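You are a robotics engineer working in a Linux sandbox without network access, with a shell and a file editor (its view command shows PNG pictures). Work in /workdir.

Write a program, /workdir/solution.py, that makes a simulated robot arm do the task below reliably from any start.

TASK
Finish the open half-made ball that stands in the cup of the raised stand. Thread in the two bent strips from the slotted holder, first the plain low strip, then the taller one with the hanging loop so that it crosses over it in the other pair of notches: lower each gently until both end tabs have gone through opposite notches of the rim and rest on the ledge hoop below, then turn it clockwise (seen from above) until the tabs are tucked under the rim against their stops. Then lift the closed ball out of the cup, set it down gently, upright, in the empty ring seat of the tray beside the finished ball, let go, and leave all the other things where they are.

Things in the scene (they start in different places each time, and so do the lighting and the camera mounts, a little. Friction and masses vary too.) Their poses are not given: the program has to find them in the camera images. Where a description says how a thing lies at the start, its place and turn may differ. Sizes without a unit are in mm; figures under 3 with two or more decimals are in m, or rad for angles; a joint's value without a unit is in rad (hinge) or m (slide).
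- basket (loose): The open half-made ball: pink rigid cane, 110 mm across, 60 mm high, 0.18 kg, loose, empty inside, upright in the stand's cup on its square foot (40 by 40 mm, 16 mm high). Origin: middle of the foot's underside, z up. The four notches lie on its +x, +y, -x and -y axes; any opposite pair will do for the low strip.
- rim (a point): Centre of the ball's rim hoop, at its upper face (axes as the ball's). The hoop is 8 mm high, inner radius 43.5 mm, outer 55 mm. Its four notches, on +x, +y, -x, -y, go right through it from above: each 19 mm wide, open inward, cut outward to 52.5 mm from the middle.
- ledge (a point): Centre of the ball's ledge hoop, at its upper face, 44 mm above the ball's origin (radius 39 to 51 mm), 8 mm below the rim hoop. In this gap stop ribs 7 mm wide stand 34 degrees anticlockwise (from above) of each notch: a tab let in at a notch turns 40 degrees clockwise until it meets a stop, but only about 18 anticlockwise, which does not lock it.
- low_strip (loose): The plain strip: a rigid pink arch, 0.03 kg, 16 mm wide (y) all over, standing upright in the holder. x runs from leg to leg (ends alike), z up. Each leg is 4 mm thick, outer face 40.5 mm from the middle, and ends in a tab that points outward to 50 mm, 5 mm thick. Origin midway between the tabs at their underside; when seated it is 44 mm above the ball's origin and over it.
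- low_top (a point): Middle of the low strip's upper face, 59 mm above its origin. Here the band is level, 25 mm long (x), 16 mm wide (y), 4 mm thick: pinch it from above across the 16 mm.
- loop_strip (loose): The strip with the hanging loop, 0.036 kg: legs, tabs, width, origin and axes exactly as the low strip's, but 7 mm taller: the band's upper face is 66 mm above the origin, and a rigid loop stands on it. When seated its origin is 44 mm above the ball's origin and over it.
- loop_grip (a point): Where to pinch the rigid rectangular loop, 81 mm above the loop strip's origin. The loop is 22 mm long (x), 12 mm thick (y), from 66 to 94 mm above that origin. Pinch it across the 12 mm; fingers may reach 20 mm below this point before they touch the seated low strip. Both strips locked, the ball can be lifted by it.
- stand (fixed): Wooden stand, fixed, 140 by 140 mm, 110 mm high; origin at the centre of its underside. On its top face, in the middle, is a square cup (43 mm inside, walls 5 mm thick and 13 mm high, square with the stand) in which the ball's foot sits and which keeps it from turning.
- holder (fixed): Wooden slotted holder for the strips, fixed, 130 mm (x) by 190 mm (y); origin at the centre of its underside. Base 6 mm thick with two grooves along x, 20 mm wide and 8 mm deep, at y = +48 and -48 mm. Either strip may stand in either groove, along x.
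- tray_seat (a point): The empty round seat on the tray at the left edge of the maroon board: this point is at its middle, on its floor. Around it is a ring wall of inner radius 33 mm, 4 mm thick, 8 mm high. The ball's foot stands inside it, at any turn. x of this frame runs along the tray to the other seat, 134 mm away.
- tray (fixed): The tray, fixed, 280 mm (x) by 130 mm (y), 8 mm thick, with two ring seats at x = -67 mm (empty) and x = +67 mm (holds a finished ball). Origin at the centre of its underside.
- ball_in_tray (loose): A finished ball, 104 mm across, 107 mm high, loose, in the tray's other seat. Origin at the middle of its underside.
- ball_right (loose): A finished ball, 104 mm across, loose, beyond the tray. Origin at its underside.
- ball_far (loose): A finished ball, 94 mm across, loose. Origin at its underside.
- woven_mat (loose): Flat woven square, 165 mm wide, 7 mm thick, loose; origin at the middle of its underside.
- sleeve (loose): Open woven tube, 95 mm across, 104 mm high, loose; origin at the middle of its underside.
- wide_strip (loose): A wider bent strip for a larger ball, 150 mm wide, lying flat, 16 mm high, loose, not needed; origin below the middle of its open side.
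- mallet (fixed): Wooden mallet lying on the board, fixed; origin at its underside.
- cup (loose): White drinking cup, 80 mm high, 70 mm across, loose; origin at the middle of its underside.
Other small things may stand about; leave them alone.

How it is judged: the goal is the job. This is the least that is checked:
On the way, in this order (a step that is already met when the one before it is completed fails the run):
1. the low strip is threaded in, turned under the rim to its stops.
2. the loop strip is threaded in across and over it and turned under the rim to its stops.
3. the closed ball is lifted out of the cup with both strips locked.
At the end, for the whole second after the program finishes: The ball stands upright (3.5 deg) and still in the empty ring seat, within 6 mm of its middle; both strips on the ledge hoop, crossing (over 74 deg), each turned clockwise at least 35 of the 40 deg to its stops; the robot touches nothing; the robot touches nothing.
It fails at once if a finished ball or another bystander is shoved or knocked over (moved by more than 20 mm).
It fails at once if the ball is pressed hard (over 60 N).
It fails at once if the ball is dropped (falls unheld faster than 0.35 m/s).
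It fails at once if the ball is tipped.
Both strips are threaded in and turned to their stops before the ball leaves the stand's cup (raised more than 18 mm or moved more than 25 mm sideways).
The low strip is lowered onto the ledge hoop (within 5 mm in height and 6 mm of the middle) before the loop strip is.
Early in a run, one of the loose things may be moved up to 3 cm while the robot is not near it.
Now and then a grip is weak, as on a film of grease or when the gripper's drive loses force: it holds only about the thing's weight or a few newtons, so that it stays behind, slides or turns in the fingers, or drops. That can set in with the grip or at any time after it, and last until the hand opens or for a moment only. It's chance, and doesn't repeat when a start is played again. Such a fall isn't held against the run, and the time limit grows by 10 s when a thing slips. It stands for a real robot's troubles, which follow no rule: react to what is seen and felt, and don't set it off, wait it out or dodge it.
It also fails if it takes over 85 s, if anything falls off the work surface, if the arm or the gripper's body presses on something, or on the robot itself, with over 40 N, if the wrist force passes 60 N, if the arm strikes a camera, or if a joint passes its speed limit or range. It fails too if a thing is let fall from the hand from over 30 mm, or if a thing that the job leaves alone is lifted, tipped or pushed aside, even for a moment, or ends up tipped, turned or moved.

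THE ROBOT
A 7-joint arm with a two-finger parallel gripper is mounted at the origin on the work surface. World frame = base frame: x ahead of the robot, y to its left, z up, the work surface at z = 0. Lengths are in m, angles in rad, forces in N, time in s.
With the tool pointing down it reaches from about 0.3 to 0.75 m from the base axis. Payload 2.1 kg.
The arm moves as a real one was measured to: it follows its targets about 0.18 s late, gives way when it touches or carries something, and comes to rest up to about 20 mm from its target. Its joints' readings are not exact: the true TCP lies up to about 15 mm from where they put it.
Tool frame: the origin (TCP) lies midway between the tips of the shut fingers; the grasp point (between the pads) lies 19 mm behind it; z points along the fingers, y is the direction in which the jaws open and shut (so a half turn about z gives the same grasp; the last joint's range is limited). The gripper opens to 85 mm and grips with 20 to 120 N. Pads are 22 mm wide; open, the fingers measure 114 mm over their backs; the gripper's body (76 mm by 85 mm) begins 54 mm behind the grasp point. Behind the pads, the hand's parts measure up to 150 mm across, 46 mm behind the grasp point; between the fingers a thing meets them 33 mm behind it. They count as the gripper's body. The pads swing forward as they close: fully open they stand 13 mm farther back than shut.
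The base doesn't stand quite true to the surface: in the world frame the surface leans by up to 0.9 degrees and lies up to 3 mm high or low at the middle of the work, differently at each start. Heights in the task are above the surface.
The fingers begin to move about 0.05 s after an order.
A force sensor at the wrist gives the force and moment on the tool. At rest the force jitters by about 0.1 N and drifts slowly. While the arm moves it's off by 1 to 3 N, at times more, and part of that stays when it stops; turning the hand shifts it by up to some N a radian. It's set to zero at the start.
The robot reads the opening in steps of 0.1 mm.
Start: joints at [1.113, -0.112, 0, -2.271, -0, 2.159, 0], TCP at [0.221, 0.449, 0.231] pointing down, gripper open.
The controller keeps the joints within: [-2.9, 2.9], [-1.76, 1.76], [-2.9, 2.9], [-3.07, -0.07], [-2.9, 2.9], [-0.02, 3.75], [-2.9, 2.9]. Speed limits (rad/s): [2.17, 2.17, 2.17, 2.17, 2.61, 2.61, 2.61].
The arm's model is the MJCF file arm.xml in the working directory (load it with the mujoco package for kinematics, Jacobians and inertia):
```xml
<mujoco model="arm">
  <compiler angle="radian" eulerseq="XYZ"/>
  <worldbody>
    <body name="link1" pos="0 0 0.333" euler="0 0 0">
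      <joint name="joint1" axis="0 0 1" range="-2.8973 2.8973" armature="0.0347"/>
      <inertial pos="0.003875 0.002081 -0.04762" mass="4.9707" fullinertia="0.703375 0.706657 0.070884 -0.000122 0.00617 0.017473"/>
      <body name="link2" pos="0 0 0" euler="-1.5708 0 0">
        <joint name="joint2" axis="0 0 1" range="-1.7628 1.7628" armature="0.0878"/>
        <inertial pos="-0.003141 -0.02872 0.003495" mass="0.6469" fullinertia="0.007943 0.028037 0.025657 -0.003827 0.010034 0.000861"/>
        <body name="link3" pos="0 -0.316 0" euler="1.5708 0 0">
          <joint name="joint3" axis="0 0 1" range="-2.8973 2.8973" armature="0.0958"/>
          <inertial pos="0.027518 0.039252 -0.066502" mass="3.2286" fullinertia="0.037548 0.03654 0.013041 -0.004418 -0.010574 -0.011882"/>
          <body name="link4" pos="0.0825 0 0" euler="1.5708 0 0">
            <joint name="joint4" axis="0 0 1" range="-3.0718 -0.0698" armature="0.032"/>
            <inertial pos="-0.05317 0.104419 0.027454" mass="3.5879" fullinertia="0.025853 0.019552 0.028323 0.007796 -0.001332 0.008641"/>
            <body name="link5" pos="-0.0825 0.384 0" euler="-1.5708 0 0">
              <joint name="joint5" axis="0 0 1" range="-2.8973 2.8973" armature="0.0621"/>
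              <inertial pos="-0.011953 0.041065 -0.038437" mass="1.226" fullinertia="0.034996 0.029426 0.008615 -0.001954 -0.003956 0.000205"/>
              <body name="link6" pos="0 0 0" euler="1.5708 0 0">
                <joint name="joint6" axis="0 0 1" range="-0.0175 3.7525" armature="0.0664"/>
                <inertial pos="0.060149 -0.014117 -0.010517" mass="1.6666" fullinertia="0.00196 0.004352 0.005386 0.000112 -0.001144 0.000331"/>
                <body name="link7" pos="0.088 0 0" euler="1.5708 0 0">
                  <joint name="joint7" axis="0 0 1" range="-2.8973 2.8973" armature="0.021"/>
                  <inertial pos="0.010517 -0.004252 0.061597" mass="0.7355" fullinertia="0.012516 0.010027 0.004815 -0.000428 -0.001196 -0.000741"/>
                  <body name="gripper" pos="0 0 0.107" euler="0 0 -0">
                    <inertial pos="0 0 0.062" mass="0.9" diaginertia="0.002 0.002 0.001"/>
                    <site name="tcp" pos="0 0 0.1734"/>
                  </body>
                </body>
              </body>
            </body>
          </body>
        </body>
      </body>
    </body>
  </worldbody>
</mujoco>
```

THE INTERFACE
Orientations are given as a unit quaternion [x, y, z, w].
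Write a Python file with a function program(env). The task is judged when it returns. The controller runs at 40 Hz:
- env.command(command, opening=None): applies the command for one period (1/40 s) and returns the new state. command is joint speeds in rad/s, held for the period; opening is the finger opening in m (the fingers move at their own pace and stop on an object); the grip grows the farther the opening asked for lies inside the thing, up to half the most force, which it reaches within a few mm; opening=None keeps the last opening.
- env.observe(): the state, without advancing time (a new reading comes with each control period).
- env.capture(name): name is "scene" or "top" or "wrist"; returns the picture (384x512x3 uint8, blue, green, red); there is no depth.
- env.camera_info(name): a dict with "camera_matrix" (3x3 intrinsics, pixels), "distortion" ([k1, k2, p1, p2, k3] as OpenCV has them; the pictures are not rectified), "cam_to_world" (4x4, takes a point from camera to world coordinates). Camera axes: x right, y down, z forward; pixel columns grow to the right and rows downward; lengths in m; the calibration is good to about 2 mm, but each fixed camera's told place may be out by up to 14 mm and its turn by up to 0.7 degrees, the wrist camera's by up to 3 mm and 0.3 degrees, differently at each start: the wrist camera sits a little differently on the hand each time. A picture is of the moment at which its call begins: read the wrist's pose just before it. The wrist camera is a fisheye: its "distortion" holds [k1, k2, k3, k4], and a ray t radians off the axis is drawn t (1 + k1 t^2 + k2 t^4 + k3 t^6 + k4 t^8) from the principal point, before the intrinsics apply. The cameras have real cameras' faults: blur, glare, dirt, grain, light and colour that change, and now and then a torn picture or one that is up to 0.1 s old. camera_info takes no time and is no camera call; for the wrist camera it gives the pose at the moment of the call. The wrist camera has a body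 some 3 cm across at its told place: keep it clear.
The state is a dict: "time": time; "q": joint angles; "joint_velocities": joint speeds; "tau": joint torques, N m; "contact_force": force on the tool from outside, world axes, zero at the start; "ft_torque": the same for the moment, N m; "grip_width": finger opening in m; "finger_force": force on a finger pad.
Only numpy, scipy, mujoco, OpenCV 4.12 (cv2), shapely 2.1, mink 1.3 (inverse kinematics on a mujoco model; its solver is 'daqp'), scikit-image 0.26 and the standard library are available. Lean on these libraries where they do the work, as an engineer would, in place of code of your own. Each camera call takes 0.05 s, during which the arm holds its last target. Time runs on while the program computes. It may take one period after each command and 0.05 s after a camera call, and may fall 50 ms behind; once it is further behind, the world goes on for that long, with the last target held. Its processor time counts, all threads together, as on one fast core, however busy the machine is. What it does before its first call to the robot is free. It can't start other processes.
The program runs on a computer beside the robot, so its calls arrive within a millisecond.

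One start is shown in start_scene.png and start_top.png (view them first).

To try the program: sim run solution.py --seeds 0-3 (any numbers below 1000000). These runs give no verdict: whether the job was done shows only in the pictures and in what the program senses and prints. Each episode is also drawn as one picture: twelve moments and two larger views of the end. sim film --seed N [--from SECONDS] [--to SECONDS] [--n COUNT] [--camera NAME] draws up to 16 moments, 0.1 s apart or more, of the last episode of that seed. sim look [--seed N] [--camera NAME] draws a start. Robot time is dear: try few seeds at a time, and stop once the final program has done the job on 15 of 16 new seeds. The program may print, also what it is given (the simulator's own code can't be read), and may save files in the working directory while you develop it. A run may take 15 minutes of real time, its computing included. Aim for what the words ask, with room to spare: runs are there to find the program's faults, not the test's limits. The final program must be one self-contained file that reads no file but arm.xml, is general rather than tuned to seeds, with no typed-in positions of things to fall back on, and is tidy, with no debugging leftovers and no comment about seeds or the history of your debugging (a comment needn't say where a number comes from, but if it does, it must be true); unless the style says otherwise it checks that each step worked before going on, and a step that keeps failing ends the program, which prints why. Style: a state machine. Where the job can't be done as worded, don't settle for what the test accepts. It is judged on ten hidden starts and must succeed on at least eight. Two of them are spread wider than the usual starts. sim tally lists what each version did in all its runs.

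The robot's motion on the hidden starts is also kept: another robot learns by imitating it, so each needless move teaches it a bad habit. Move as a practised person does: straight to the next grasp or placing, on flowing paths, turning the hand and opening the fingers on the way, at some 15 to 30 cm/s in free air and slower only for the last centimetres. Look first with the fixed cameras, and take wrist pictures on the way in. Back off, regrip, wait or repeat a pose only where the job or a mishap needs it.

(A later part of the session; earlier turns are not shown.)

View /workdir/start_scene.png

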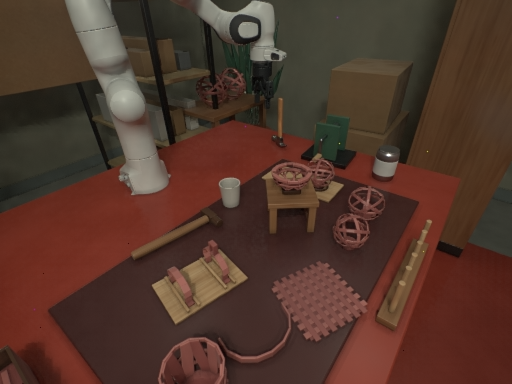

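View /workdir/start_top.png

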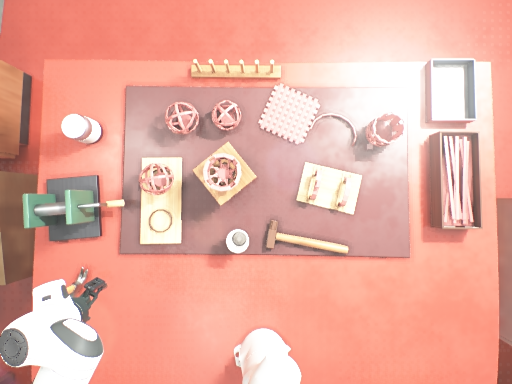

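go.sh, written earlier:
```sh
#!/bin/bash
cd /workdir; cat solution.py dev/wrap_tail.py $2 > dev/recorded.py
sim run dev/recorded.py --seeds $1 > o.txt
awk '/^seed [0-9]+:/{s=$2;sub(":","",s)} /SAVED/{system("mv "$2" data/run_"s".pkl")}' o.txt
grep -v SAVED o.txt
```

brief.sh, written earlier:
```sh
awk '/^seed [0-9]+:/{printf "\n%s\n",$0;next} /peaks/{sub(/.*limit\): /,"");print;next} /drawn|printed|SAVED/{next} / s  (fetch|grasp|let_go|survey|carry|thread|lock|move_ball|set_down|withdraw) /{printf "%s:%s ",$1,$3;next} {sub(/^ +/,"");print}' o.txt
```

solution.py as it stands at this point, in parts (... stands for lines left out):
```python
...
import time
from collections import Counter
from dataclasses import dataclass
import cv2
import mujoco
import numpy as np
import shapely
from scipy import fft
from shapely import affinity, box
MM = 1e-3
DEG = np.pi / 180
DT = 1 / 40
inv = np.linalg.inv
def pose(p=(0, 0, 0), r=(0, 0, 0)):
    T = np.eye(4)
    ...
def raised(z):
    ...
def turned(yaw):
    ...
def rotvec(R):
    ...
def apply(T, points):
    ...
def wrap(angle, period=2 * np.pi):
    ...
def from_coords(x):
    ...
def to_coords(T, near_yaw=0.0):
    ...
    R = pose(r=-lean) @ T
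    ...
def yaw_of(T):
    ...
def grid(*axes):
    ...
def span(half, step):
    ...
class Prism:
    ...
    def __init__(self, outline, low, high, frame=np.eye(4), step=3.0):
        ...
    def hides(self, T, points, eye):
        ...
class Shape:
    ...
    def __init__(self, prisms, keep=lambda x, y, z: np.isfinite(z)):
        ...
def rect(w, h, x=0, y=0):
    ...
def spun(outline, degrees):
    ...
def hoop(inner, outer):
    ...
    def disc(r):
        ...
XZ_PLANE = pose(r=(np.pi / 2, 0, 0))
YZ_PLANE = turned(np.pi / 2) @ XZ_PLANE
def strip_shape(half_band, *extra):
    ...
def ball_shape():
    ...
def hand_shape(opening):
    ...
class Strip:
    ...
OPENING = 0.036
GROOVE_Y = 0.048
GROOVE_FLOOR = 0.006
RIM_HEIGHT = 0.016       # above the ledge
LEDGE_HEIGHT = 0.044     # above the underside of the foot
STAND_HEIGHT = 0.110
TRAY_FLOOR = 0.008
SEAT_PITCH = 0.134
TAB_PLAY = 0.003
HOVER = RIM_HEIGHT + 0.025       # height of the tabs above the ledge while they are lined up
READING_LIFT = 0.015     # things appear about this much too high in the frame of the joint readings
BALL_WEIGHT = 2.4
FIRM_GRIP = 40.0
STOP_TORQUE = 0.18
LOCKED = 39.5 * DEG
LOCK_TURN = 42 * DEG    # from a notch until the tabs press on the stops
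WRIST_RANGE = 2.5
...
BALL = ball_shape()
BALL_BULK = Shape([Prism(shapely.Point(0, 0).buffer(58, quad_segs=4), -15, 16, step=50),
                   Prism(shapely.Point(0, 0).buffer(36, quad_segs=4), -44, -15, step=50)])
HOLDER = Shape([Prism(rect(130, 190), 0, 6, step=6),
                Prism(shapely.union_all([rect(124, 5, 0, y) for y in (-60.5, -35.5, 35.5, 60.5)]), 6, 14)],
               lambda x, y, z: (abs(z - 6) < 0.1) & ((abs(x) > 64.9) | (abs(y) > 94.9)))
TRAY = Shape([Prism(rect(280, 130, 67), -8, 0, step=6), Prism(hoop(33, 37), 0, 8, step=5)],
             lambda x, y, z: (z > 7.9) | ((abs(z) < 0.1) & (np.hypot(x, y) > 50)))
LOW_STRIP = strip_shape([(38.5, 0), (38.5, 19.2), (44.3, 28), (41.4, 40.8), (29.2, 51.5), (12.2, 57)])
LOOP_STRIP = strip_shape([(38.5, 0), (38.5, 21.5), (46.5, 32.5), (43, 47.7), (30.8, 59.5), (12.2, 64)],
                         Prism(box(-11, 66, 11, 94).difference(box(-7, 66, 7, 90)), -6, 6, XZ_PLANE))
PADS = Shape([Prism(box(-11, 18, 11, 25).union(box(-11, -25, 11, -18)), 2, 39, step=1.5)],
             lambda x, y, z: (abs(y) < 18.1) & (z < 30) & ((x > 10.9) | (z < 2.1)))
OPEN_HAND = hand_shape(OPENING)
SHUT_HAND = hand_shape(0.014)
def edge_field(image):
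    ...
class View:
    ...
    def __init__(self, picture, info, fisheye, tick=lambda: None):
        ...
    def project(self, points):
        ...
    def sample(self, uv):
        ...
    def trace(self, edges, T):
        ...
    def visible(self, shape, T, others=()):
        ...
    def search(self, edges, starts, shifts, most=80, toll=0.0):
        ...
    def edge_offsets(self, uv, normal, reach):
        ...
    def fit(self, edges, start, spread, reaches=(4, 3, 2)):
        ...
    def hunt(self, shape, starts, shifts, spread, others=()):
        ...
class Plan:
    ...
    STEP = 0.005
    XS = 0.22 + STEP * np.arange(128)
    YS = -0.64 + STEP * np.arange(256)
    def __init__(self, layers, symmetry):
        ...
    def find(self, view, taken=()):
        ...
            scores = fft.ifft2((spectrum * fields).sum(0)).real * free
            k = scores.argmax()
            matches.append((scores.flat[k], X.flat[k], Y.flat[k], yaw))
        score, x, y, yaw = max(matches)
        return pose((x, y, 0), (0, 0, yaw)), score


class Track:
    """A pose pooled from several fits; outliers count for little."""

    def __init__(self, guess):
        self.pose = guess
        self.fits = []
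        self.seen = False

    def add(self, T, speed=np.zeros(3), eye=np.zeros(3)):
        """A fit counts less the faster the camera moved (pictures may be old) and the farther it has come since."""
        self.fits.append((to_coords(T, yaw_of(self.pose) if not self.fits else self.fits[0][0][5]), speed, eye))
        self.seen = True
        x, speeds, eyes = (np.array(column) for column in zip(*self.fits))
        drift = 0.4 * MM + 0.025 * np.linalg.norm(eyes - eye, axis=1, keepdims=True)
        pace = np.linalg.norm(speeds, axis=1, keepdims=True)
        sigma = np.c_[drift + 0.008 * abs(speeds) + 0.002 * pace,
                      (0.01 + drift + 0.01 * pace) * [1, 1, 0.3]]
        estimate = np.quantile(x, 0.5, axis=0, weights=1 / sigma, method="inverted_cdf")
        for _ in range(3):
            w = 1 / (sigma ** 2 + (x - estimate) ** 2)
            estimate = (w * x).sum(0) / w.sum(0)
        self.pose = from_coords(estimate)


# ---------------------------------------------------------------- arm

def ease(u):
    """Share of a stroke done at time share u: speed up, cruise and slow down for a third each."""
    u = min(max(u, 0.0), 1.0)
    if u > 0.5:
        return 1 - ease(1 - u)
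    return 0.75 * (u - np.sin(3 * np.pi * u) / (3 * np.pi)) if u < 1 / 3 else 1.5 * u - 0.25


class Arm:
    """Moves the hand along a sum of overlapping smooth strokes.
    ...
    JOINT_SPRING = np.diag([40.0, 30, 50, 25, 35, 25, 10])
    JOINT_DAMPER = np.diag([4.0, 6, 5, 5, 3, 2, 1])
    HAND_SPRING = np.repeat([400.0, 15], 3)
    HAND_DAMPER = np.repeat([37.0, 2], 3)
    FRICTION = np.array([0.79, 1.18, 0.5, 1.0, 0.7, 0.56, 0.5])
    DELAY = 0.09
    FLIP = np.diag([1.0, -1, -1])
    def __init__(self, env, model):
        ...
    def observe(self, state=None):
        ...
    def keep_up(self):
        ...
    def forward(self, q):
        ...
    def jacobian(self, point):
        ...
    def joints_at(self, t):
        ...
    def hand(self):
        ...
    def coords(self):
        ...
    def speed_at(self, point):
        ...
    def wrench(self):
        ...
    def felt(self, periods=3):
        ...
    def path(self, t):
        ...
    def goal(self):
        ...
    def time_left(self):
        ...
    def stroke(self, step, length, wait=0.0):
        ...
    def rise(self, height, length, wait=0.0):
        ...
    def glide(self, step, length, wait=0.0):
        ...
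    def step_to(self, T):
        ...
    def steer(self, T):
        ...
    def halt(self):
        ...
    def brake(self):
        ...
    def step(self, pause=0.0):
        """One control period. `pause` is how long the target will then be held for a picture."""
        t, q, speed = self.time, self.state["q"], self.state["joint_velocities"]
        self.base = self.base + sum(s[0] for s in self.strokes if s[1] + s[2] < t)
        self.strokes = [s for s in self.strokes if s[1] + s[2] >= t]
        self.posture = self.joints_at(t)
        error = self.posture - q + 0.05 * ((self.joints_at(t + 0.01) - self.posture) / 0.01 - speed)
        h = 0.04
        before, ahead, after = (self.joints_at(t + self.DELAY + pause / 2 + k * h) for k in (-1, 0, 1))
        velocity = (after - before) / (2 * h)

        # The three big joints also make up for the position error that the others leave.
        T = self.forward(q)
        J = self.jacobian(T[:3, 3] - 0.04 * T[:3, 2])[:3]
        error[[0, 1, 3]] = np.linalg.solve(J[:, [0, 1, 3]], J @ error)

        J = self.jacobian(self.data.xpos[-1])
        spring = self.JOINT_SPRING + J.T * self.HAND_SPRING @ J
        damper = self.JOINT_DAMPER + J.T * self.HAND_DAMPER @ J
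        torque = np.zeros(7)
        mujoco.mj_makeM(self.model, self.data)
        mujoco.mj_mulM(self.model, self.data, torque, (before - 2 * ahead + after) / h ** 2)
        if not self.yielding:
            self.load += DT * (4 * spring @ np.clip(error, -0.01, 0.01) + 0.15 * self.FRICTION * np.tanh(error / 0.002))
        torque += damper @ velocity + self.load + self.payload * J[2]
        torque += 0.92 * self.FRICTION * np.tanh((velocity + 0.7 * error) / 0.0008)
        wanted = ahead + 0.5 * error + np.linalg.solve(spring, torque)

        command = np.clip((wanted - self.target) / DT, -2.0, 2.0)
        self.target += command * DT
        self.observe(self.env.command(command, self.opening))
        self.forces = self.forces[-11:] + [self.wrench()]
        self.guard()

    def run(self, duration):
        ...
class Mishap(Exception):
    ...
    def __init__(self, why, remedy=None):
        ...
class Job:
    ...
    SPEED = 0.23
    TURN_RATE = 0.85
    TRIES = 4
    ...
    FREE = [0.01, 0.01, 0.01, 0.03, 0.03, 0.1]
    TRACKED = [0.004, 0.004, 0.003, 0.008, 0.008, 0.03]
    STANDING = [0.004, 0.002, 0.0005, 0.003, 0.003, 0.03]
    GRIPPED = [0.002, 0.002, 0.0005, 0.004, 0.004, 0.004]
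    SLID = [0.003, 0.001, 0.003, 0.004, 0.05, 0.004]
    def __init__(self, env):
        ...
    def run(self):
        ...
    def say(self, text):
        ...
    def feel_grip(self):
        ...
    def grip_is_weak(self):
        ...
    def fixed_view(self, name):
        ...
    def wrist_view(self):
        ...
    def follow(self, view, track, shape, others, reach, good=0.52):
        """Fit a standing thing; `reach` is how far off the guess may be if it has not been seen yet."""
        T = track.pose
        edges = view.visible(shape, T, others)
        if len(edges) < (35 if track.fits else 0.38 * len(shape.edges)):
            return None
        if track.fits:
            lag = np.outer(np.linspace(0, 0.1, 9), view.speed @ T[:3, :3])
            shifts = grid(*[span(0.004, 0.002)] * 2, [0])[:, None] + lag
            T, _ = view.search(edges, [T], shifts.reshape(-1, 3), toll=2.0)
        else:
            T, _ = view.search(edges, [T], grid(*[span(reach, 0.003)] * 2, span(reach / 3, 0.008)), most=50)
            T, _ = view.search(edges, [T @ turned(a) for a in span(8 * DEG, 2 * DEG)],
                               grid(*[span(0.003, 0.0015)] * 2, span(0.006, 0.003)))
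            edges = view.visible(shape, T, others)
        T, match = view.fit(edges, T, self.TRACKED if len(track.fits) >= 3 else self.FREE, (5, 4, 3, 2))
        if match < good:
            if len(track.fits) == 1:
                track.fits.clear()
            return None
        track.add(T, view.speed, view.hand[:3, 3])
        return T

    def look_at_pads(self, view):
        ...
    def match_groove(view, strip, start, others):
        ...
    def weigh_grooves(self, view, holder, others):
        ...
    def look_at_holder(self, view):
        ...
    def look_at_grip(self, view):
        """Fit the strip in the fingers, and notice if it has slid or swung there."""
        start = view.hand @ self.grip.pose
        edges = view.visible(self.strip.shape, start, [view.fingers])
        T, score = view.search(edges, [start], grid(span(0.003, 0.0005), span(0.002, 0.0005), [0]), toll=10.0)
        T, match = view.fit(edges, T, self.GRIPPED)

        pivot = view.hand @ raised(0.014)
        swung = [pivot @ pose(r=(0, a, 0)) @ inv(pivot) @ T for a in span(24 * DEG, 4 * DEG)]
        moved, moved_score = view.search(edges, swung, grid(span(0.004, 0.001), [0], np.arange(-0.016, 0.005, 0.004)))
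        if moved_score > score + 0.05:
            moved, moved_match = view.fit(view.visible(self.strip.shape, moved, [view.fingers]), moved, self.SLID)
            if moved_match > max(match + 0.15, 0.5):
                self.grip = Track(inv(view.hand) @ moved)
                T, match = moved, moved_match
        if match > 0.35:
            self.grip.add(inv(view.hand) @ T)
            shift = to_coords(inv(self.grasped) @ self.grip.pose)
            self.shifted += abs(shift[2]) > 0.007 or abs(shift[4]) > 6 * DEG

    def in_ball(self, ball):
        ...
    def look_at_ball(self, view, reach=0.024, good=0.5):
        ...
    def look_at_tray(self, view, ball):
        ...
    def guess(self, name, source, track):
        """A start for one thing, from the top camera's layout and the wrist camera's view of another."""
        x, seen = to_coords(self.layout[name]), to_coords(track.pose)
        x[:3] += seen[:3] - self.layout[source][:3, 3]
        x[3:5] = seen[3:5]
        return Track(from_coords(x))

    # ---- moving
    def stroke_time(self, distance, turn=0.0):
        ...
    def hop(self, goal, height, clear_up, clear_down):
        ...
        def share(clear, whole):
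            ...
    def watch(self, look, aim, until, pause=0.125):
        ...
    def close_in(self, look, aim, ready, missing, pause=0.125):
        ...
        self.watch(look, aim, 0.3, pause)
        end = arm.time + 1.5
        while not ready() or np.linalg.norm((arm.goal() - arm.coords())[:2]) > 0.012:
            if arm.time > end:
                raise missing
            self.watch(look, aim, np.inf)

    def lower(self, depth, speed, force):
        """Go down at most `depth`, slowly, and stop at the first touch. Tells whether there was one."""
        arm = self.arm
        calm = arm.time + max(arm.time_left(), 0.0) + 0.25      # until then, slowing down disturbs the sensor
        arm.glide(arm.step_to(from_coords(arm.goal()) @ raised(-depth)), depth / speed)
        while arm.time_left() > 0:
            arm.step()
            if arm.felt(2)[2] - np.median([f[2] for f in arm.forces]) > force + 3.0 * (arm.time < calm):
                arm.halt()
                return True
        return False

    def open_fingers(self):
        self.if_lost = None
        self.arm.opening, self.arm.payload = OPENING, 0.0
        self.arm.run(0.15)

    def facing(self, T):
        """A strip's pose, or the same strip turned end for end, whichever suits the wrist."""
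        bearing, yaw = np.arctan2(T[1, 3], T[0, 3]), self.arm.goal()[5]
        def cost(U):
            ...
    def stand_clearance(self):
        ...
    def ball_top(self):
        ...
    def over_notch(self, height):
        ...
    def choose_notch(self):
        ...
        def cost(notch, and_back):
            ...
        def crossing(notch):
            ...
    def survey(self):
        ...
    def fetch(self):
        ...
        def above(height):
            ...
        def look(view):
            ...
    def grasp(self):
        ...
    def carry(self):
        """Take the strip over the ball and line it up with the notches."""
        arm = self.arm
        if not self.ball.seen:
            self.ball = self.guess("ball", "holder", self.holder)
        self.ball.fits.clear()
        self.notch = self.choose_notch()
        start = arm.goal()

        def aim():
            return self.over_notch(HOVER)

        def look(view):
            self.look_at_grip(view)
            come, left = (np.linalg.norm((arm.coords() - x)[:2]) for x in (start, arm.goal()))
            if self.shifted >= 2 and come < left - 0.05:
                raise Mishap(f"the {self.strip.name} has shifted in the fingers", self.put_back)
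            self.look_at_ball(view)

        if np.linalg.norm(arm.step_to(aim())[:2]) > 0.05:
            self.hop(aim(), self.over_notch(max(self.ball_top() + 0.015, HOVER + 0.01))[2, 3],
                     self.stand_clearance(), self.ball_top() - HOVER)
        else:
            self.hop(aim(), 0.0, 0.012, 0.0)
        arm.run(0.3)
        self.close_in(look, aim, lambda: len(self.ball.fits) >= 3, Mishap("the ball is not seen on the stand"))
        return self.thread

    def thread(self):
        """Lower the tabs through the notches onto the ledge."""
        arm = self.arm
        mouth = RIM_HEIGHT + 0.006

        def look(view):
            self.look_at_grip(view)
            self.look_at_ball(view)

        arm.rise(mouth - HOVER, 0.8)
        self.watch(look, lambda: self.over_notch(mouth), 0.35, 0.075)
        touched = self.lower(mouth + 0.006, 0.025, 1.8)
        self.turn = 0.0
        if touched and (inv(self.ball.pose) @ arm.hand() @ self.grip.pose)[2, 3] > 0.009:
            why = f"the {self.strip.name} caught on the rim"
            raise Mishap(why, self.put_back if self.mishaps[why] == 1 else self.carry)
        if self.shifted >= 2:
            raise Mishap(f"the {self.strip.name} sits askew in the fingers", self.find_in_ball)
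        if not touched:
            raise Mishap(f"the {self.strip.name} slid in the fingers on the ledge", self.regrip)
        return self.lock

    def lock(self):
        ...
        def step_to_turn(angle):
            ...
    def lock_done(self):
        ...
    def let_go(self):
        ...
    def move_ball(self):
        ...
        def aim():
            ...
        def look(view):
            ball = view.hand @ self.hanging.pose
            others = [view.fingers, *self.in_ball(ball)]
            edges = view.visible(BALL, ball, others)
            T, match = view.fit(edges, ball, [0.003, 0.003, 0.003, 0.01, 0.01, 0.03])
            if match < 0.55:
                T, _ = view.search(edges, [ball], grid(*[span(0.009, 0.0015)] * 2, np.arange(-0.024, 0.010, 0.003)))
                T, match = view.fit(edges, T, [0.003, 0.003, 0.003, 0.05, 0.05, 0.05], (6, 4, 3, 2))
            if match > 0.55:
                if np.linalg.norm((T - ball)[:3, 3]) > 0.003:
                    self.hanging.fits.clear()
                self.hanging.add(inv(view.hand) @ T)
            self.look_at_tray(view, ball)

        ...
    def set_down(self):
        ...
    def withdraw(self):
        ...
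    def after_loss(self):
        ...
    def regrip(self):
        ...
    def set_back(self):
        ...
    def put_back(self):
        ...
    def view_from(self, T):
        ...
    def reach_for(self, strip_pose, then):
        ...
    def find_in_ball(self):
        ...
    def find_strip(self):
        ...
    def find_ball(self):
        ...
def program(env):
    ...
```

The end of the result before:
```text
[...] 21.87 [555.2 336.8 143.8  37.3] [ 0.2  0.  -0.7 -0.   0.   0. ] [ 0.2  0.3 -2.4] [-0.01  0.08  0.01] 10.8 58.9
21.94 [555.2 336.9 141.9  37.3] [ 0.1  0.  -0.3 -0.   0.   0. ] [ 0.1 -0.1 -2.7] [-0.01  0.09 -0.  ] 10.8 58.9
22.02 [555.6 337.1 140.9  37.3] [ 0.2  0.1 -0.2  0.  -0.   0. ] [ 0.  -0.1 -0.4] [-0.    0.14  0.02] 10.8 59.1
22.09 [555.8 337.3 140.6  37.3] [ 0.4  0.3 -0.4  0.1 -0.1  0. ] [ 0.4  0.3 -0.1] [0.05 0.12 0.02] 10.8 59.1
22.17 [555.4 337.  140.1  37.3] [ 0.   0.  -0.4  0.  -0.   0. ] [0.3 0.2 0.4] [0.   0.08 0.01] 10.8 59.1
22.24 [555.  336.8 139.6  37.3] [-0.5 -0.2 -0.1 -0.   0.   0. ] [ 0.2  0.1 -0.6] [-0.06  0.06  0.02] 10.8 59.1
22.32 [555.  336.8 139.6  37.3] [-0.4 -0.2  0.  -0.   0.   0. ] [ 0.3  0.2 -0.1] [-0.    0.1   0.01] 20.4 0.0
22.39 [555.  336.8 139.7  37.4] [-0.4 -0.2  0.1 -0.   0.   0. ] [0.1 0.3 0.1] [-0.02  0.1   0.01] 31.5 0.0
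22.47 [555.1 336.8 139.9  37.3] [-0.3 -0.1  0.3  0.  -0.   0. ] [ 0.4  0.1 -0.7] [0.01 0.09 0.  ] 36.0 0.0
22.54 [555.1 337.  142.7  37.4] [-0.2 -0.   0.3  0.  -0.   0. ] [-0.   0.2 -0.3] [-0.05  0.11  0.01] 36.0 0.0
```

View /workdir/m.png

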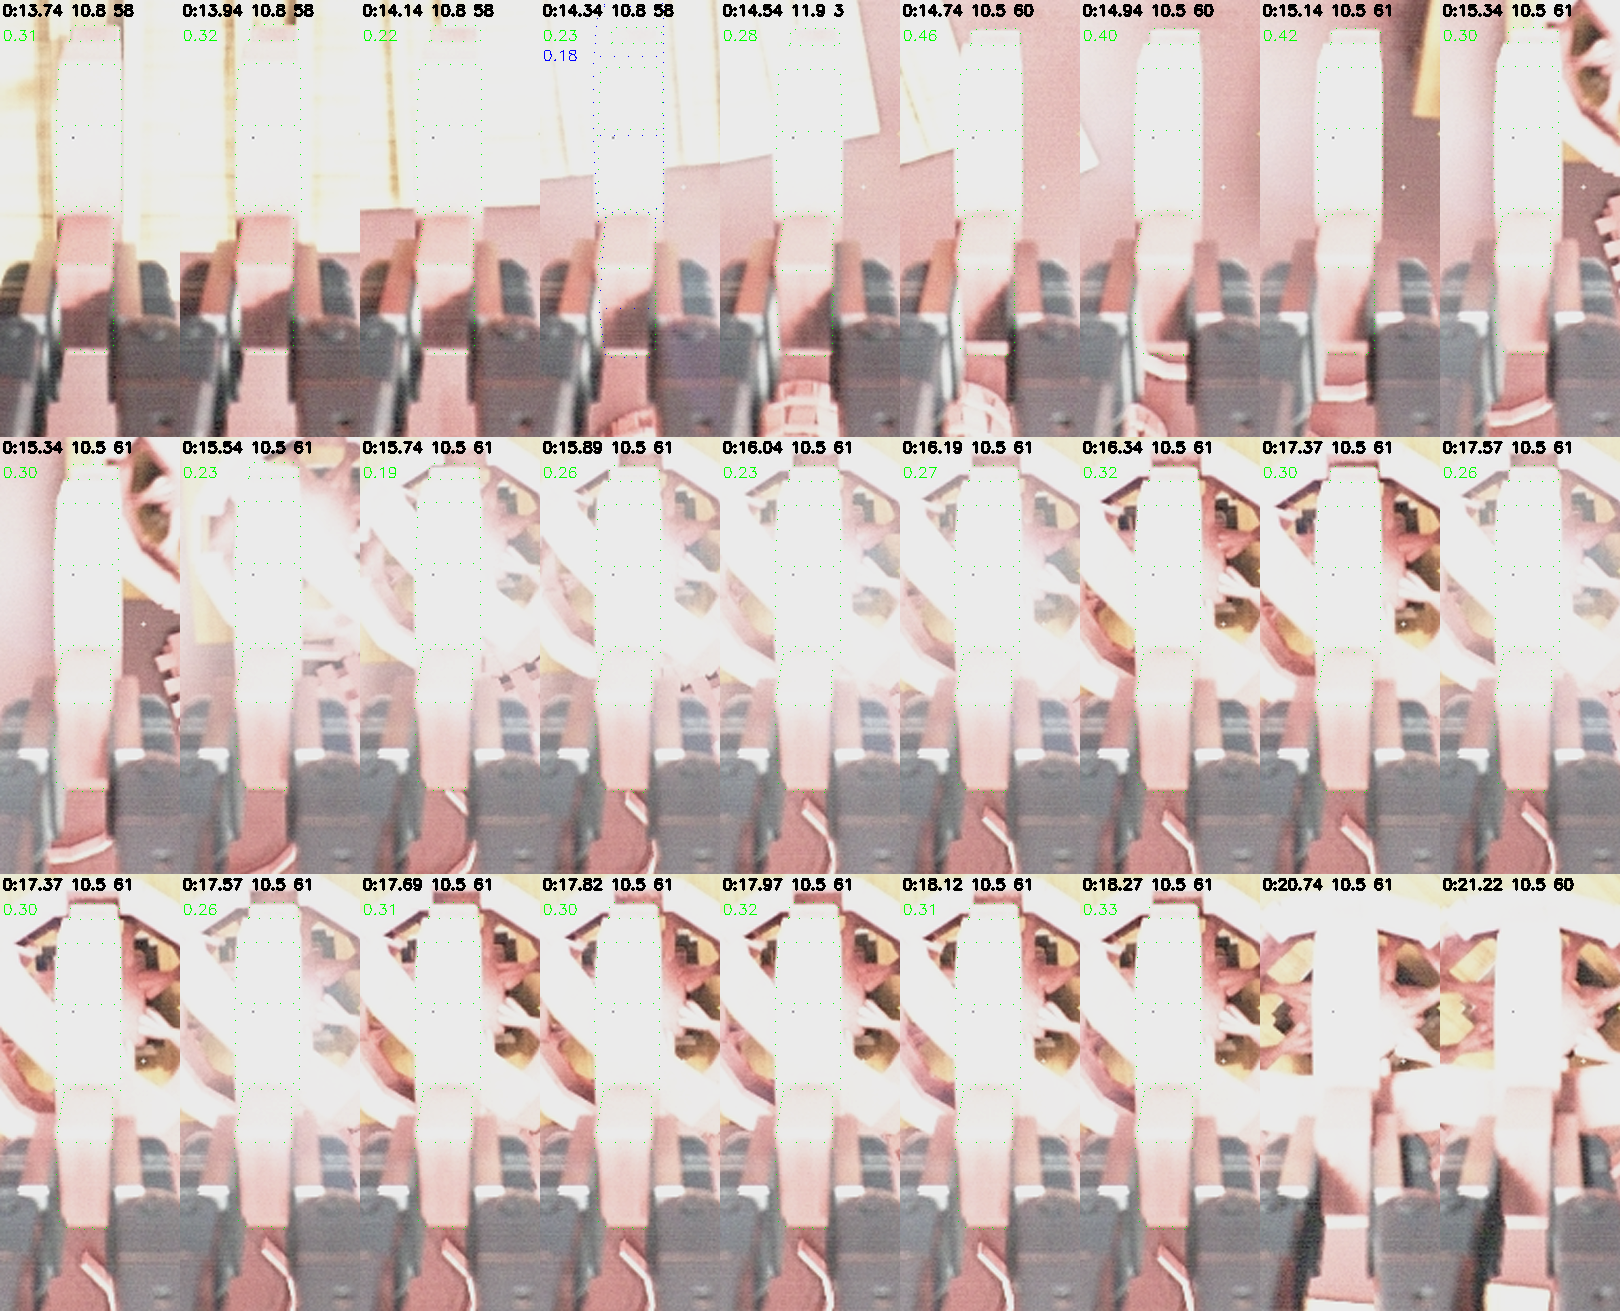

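```bash
cd /workdir; python - <<'E'
s=open('solution.py').read()
def rep(a,b):
    global s
    assert s.count(a)==1,(s.count(a),a)
    s=s.replace(a,b)
def between(a,b,new):
    global s
    i=s.index(a);j=s.index(b,i);s=s[:i]+new+s[j:]
between("class Track:","# ---------------------------------------------------------------- arm",'''class Track:
    """A pose pooled from several fits; outliers count for little.

    `fits` is cleared for each new approach. The lean is hard to see in any one picture, so it is
    pooled over all approaches.
    """

    def __init__(self, guess):
        self.pose = guess
        self.fits = []
        self.leans = []

    def add(self, T, speed=np.zeros(3), eye=np.zeros(3)):
        """A fit counts less the faster the hand moved (pictures may be old) and the farther it has come since."""
        new = to_coords(T, self.fits[0][0][5] if self.fits else 0.0)
        self.fits.append((new, speed, eye))
        self.leans.append(new[3:5])
        x, speeds, eyes = (np.array(column) for column in zip(*self.fits))
        doubt = (0.4 * MM + 0.025 * np.linalg.norm(eyes - eye, axis=1, keepdims=True)
                 + 0.002 * np.linalg.norm(speeds, axis=1, keepdims=True))
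        sigma = np.c_[doubt + 0.008 * abs(speeds), (0.003 + 0.5 * doubt) * np.ones(3)]
        estimate = np.quantile(x, 0.5, axis=0, weights=1 / sigma, method="inverted_cdf")
        for _ in range(3):
            w = 1 / (sigma ** 2 + (x - estimate) ** 2)
            estimate = (w * x).sum(0) / w.sum(0)
        estimate[3:5] = np.quantile(self.leans, [0.3, 0.5, 0.7], axis=0).mean(0)
        self.pose = from_coords(estimate)


''')
rep("if not self.ball.seen:","if not self.ball.leans:")
rep("        x[3:5] = seen[3:5]\n        return Track(from_coords(x))","        x[3:5] = seen[3:5]\n        start = Track(from_coords(x))\n        start.leans = [seen[3:5]] * 3\n        return start")
rep("self.TRACKED if len(track.fits) >= 3 else self.FREE","self.TRACKED if len(track.fits) >= 3 else self.FREE")
rep("                    self.hanging.fits.clear()\n","                    self.hanging = Track(inv(view.hand) @ T)\n")
rep("        if match > 0.35:\n            self.grip.add","        if match > 0.27:\n            self.grip.add")
between("    def lower(self","    def open_fingers",'''    def lower(self, depth, speed, force):
        """Go down at most `depth`, slowly, and stop at the first touch. Tells whether there was one."""
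        arm = self.arm
        # Slowing down from a quick stroke disturbs the sensor for a while.
        quick = np.linalg.norm(arm.speed_at(arm.hand()[:3, 3])) > 0.08
        calm = arm.time + quick * (arm.time_left() + 0.25)
        arm.glide(arm.step_to(from_coords(arm.goal()) @ raised(-depth)), depth / speed)
        while arm.time_left() > 0:
            arm.step()
            if arm.felt(2)[2] - np.median([f[2] for f in arm.forces]) > force + 3.0 * (arm.time < calm):
                arm.halt()
                return True
        return False

''')
rep("self.forces[-11:]","self.forces[-15:]")
rep('''        if not touched:
            raise Mishap(f"the {self.strip.name} slid in the fingers on the ledge", self.regrip)''','''        if not touched or self.grip_is_weak():
            raise Mishap(f"the grip on the {self.strip.name} is too weak to turn it", self.regrip)''')
open('solution.py','w').write(s)
E
cat > dev/inject.py <<'E'

# ===== dev fault injection: the fingers really let go for a moment
_cmd=_Env.command;_say=Job.say;ST=dict(t0=None,done=False)
def say(self,text):
    _say(self,text)
    if text.startswith(FAULT[0]) and ST['t0'] is None: ST['t0']=self.arm.state['time']+FAULT[1];ST['w']=self.strip.width
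Job.say=say
def command(s,c,o=None):
    t=s.e.observe()['time'];on=ST['t0'] is not None and ST['t0']<=t<ST['t0']+FAULT[2]
    st=_cmd(s,c,ST['w']+FAULT[3] if on and o<.02 else o)
    if on and FAULT[4]: st=dict(st,finger_force=58.)
    return st
_Env.command=command
E
inj(){ (echo "FAULT=$2"; cat dev/inject.py) > dev/f.py; echo "#### $2"; dev/go.sh $1 dev/f.py > /dev/null; sh dev/brief.sh; }
inj 24 '("carry (low",0.0,0.55,0.003,False)'
inj 25 '("move_ball",0.05,0.5,0.003,True)'
inj 26 '("move_ball",0.1,0.2,0.0005,False)'
inj 27 '("thread (loop",1.0,0.35,0.003,False)'
inj 28 '("carry (loop",0.45,0.085,0.001,False)'
```

```text
#### ("carry (low",0.0,0.55,0.003,False)

seed 24: ran (28.05 s)
{'wrist_N': 4.13, 'joint_speed': 0.43}
0.0:survey 0.1:fetch 4.5:grasp 4.7:carry 5.4 s  mishap: the low strip has slipped out of the fingers
5.4 s  after_loss (low strip)
5.6 s  find_strip (low strip)
7.5:grasp 7.8:carry 9.8:thread 11.3:lock 13.2 s  turned 43.0 deg
13.2:let_go 13.4:fetch 16.1:grasp 16.4:carry 18.5:thread 20.1:lock 21.8 s  turned 42.1 deg
21.8:move_ball 24.3:set_down 25.7:withdraw 26.8 s  the ball is 1.7 mm from the seat's middle and leans 0.3 deg
26.8 s  done
1 run
#### ("move_ball",0.05,0.5,0.003,True)

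seed 25: ran (41.63 s)
{'wrist_N': 4.84, 'joint_speed': 0.45}
0.0:survey 0.1:fetch 4.9:grasp 5.2:carry 7.6:thread 9.2:lock 11.1 s  turned 43.1 deg
11.1:let_go 11.2:fetch 13.9:grasp 14.2:carry 16.5:thread 17.5 s  mishap: the loop strip caught on the rim
17.5:carry 18.3:thread 19.2 s  mishap: the loop strip caught on the rim
19.2 s  put_back (loop strip)
22.8:fetch 24.4:grasp 24.7:carry 26.8:thread 28.4:lock 30.0 s  turned 42.4 deg
30.0:move_ball 30.7 s  mishap: the loop strip has slipped out of the fingers
30.7 s  after_loss (loop strip)
30.9 s  find_ball (loop strip)
34.9:grasp 35.1:lock 35.8 s  turned 42.6 deg
35.8:move_ball 38.0:set_down 39.2:withdraw 40.3 s  the ball is 1.3 mm from the seat's middle and leans 0.8 deg
40.3 s  done
1 run
#### ("move_ball",0.1,0.2,0.0005,False)

seed 26: ran (27.92 s)
{'wrist_N': 18.39, 'joint_speed': 0.67}
0.0:survey 0.1:fetch 4.6:grasp 4.9:carry 7.3:thread 8.9:lock 10.8 s  turned 43.2 deg
10.8:let_go 11.0:fetch 13.8:grasp 14.2:carry 16.4:thread 18.0:lock 19.6 s  turned 42.7 deg
19.6:move_ball 19.8 s  mishap: the grip gave way as the ball was lifted
19.8 s  set_back (loop strip)
20.4 s  regrip (loop strip)
21.0:grasp 21.3:move_ball 21.5 s  mishap: the grip gave way as the ball was lifted
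21.5 s  set_back (loop strip)
22.1 s  regrip (loop strip)
22.3:grasp 22.6:move_ball 24.3:set_down 25.6:withdraw 26.6 s  the ball is 0.8 mm from the seat's middle and leans 0.3 deg
26.6 s  done
1 run
#### ("thread (loop",1.0,0.35,0.003,False)

seed 27: ran (25.22 s, 0.09 s of it while the program computed)
{'wrist_N': 5.57, 'joint_speed': 0.59}
0.0:survey 0.2:fetch 5.0:grasp 5.3:carry 7.7:thread 9.2:lock 11.1 s  turned 43.3 deg
11.1:let_go 11.3:fetch 14.0:grasp 14.3:carry 16.5:thread 18.0:lock 19.5 s  turned 41.7 deg
19.5:move_ball 21.5:set_down 22.8:withdraw 23.9 s  the ball is 5.2 mm from the seat's middle and leans 0.8 deg
23.9 s  done
1 run
#### ("carry (loop",0.45,0.085,0.001,False)

seed 28: ran (28.85 s, 0.05 s of it while the program computed)
{'wrist_N': 3.21, 'joint_speed': 0.43}
0.0:survey 0.1:fetch 4.4:grasp 4.7:carry 7.2:thread 8.8:lock 10.7 s  turned 42.8 deg
10.7:let_go 10.8:fetch 14.4:grasp 14.7:carry 15.4 s  mishap: the loop strip has slipped out of the fingers
15.4 s  after_loss (loop strip)
15.6 s  find_strip (loop strip)
17.5:grasp 18.1 s  mishap: the fingers missed the loop strip
18.1 s  after_loss (loop strip)
18.3 s  find_strip (loop strip)
20.5:grasp 21.1 s  mishap: the fingers missed the loop strip
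21.1 s  after_loss (loop strip)
21.3 s  find_strip (loop strip)
23.5:grasp 24.1 s  mishap: the fingers missed the loop strip
24.1 s  after_loss (loop strip)
24.3 s  find_strip (loop strip)
26.5:grasp 27.1 s  mishap: the fingers missed the loop strip
27.6 s  giving up: the fingers missed the loop strip
1 run
```

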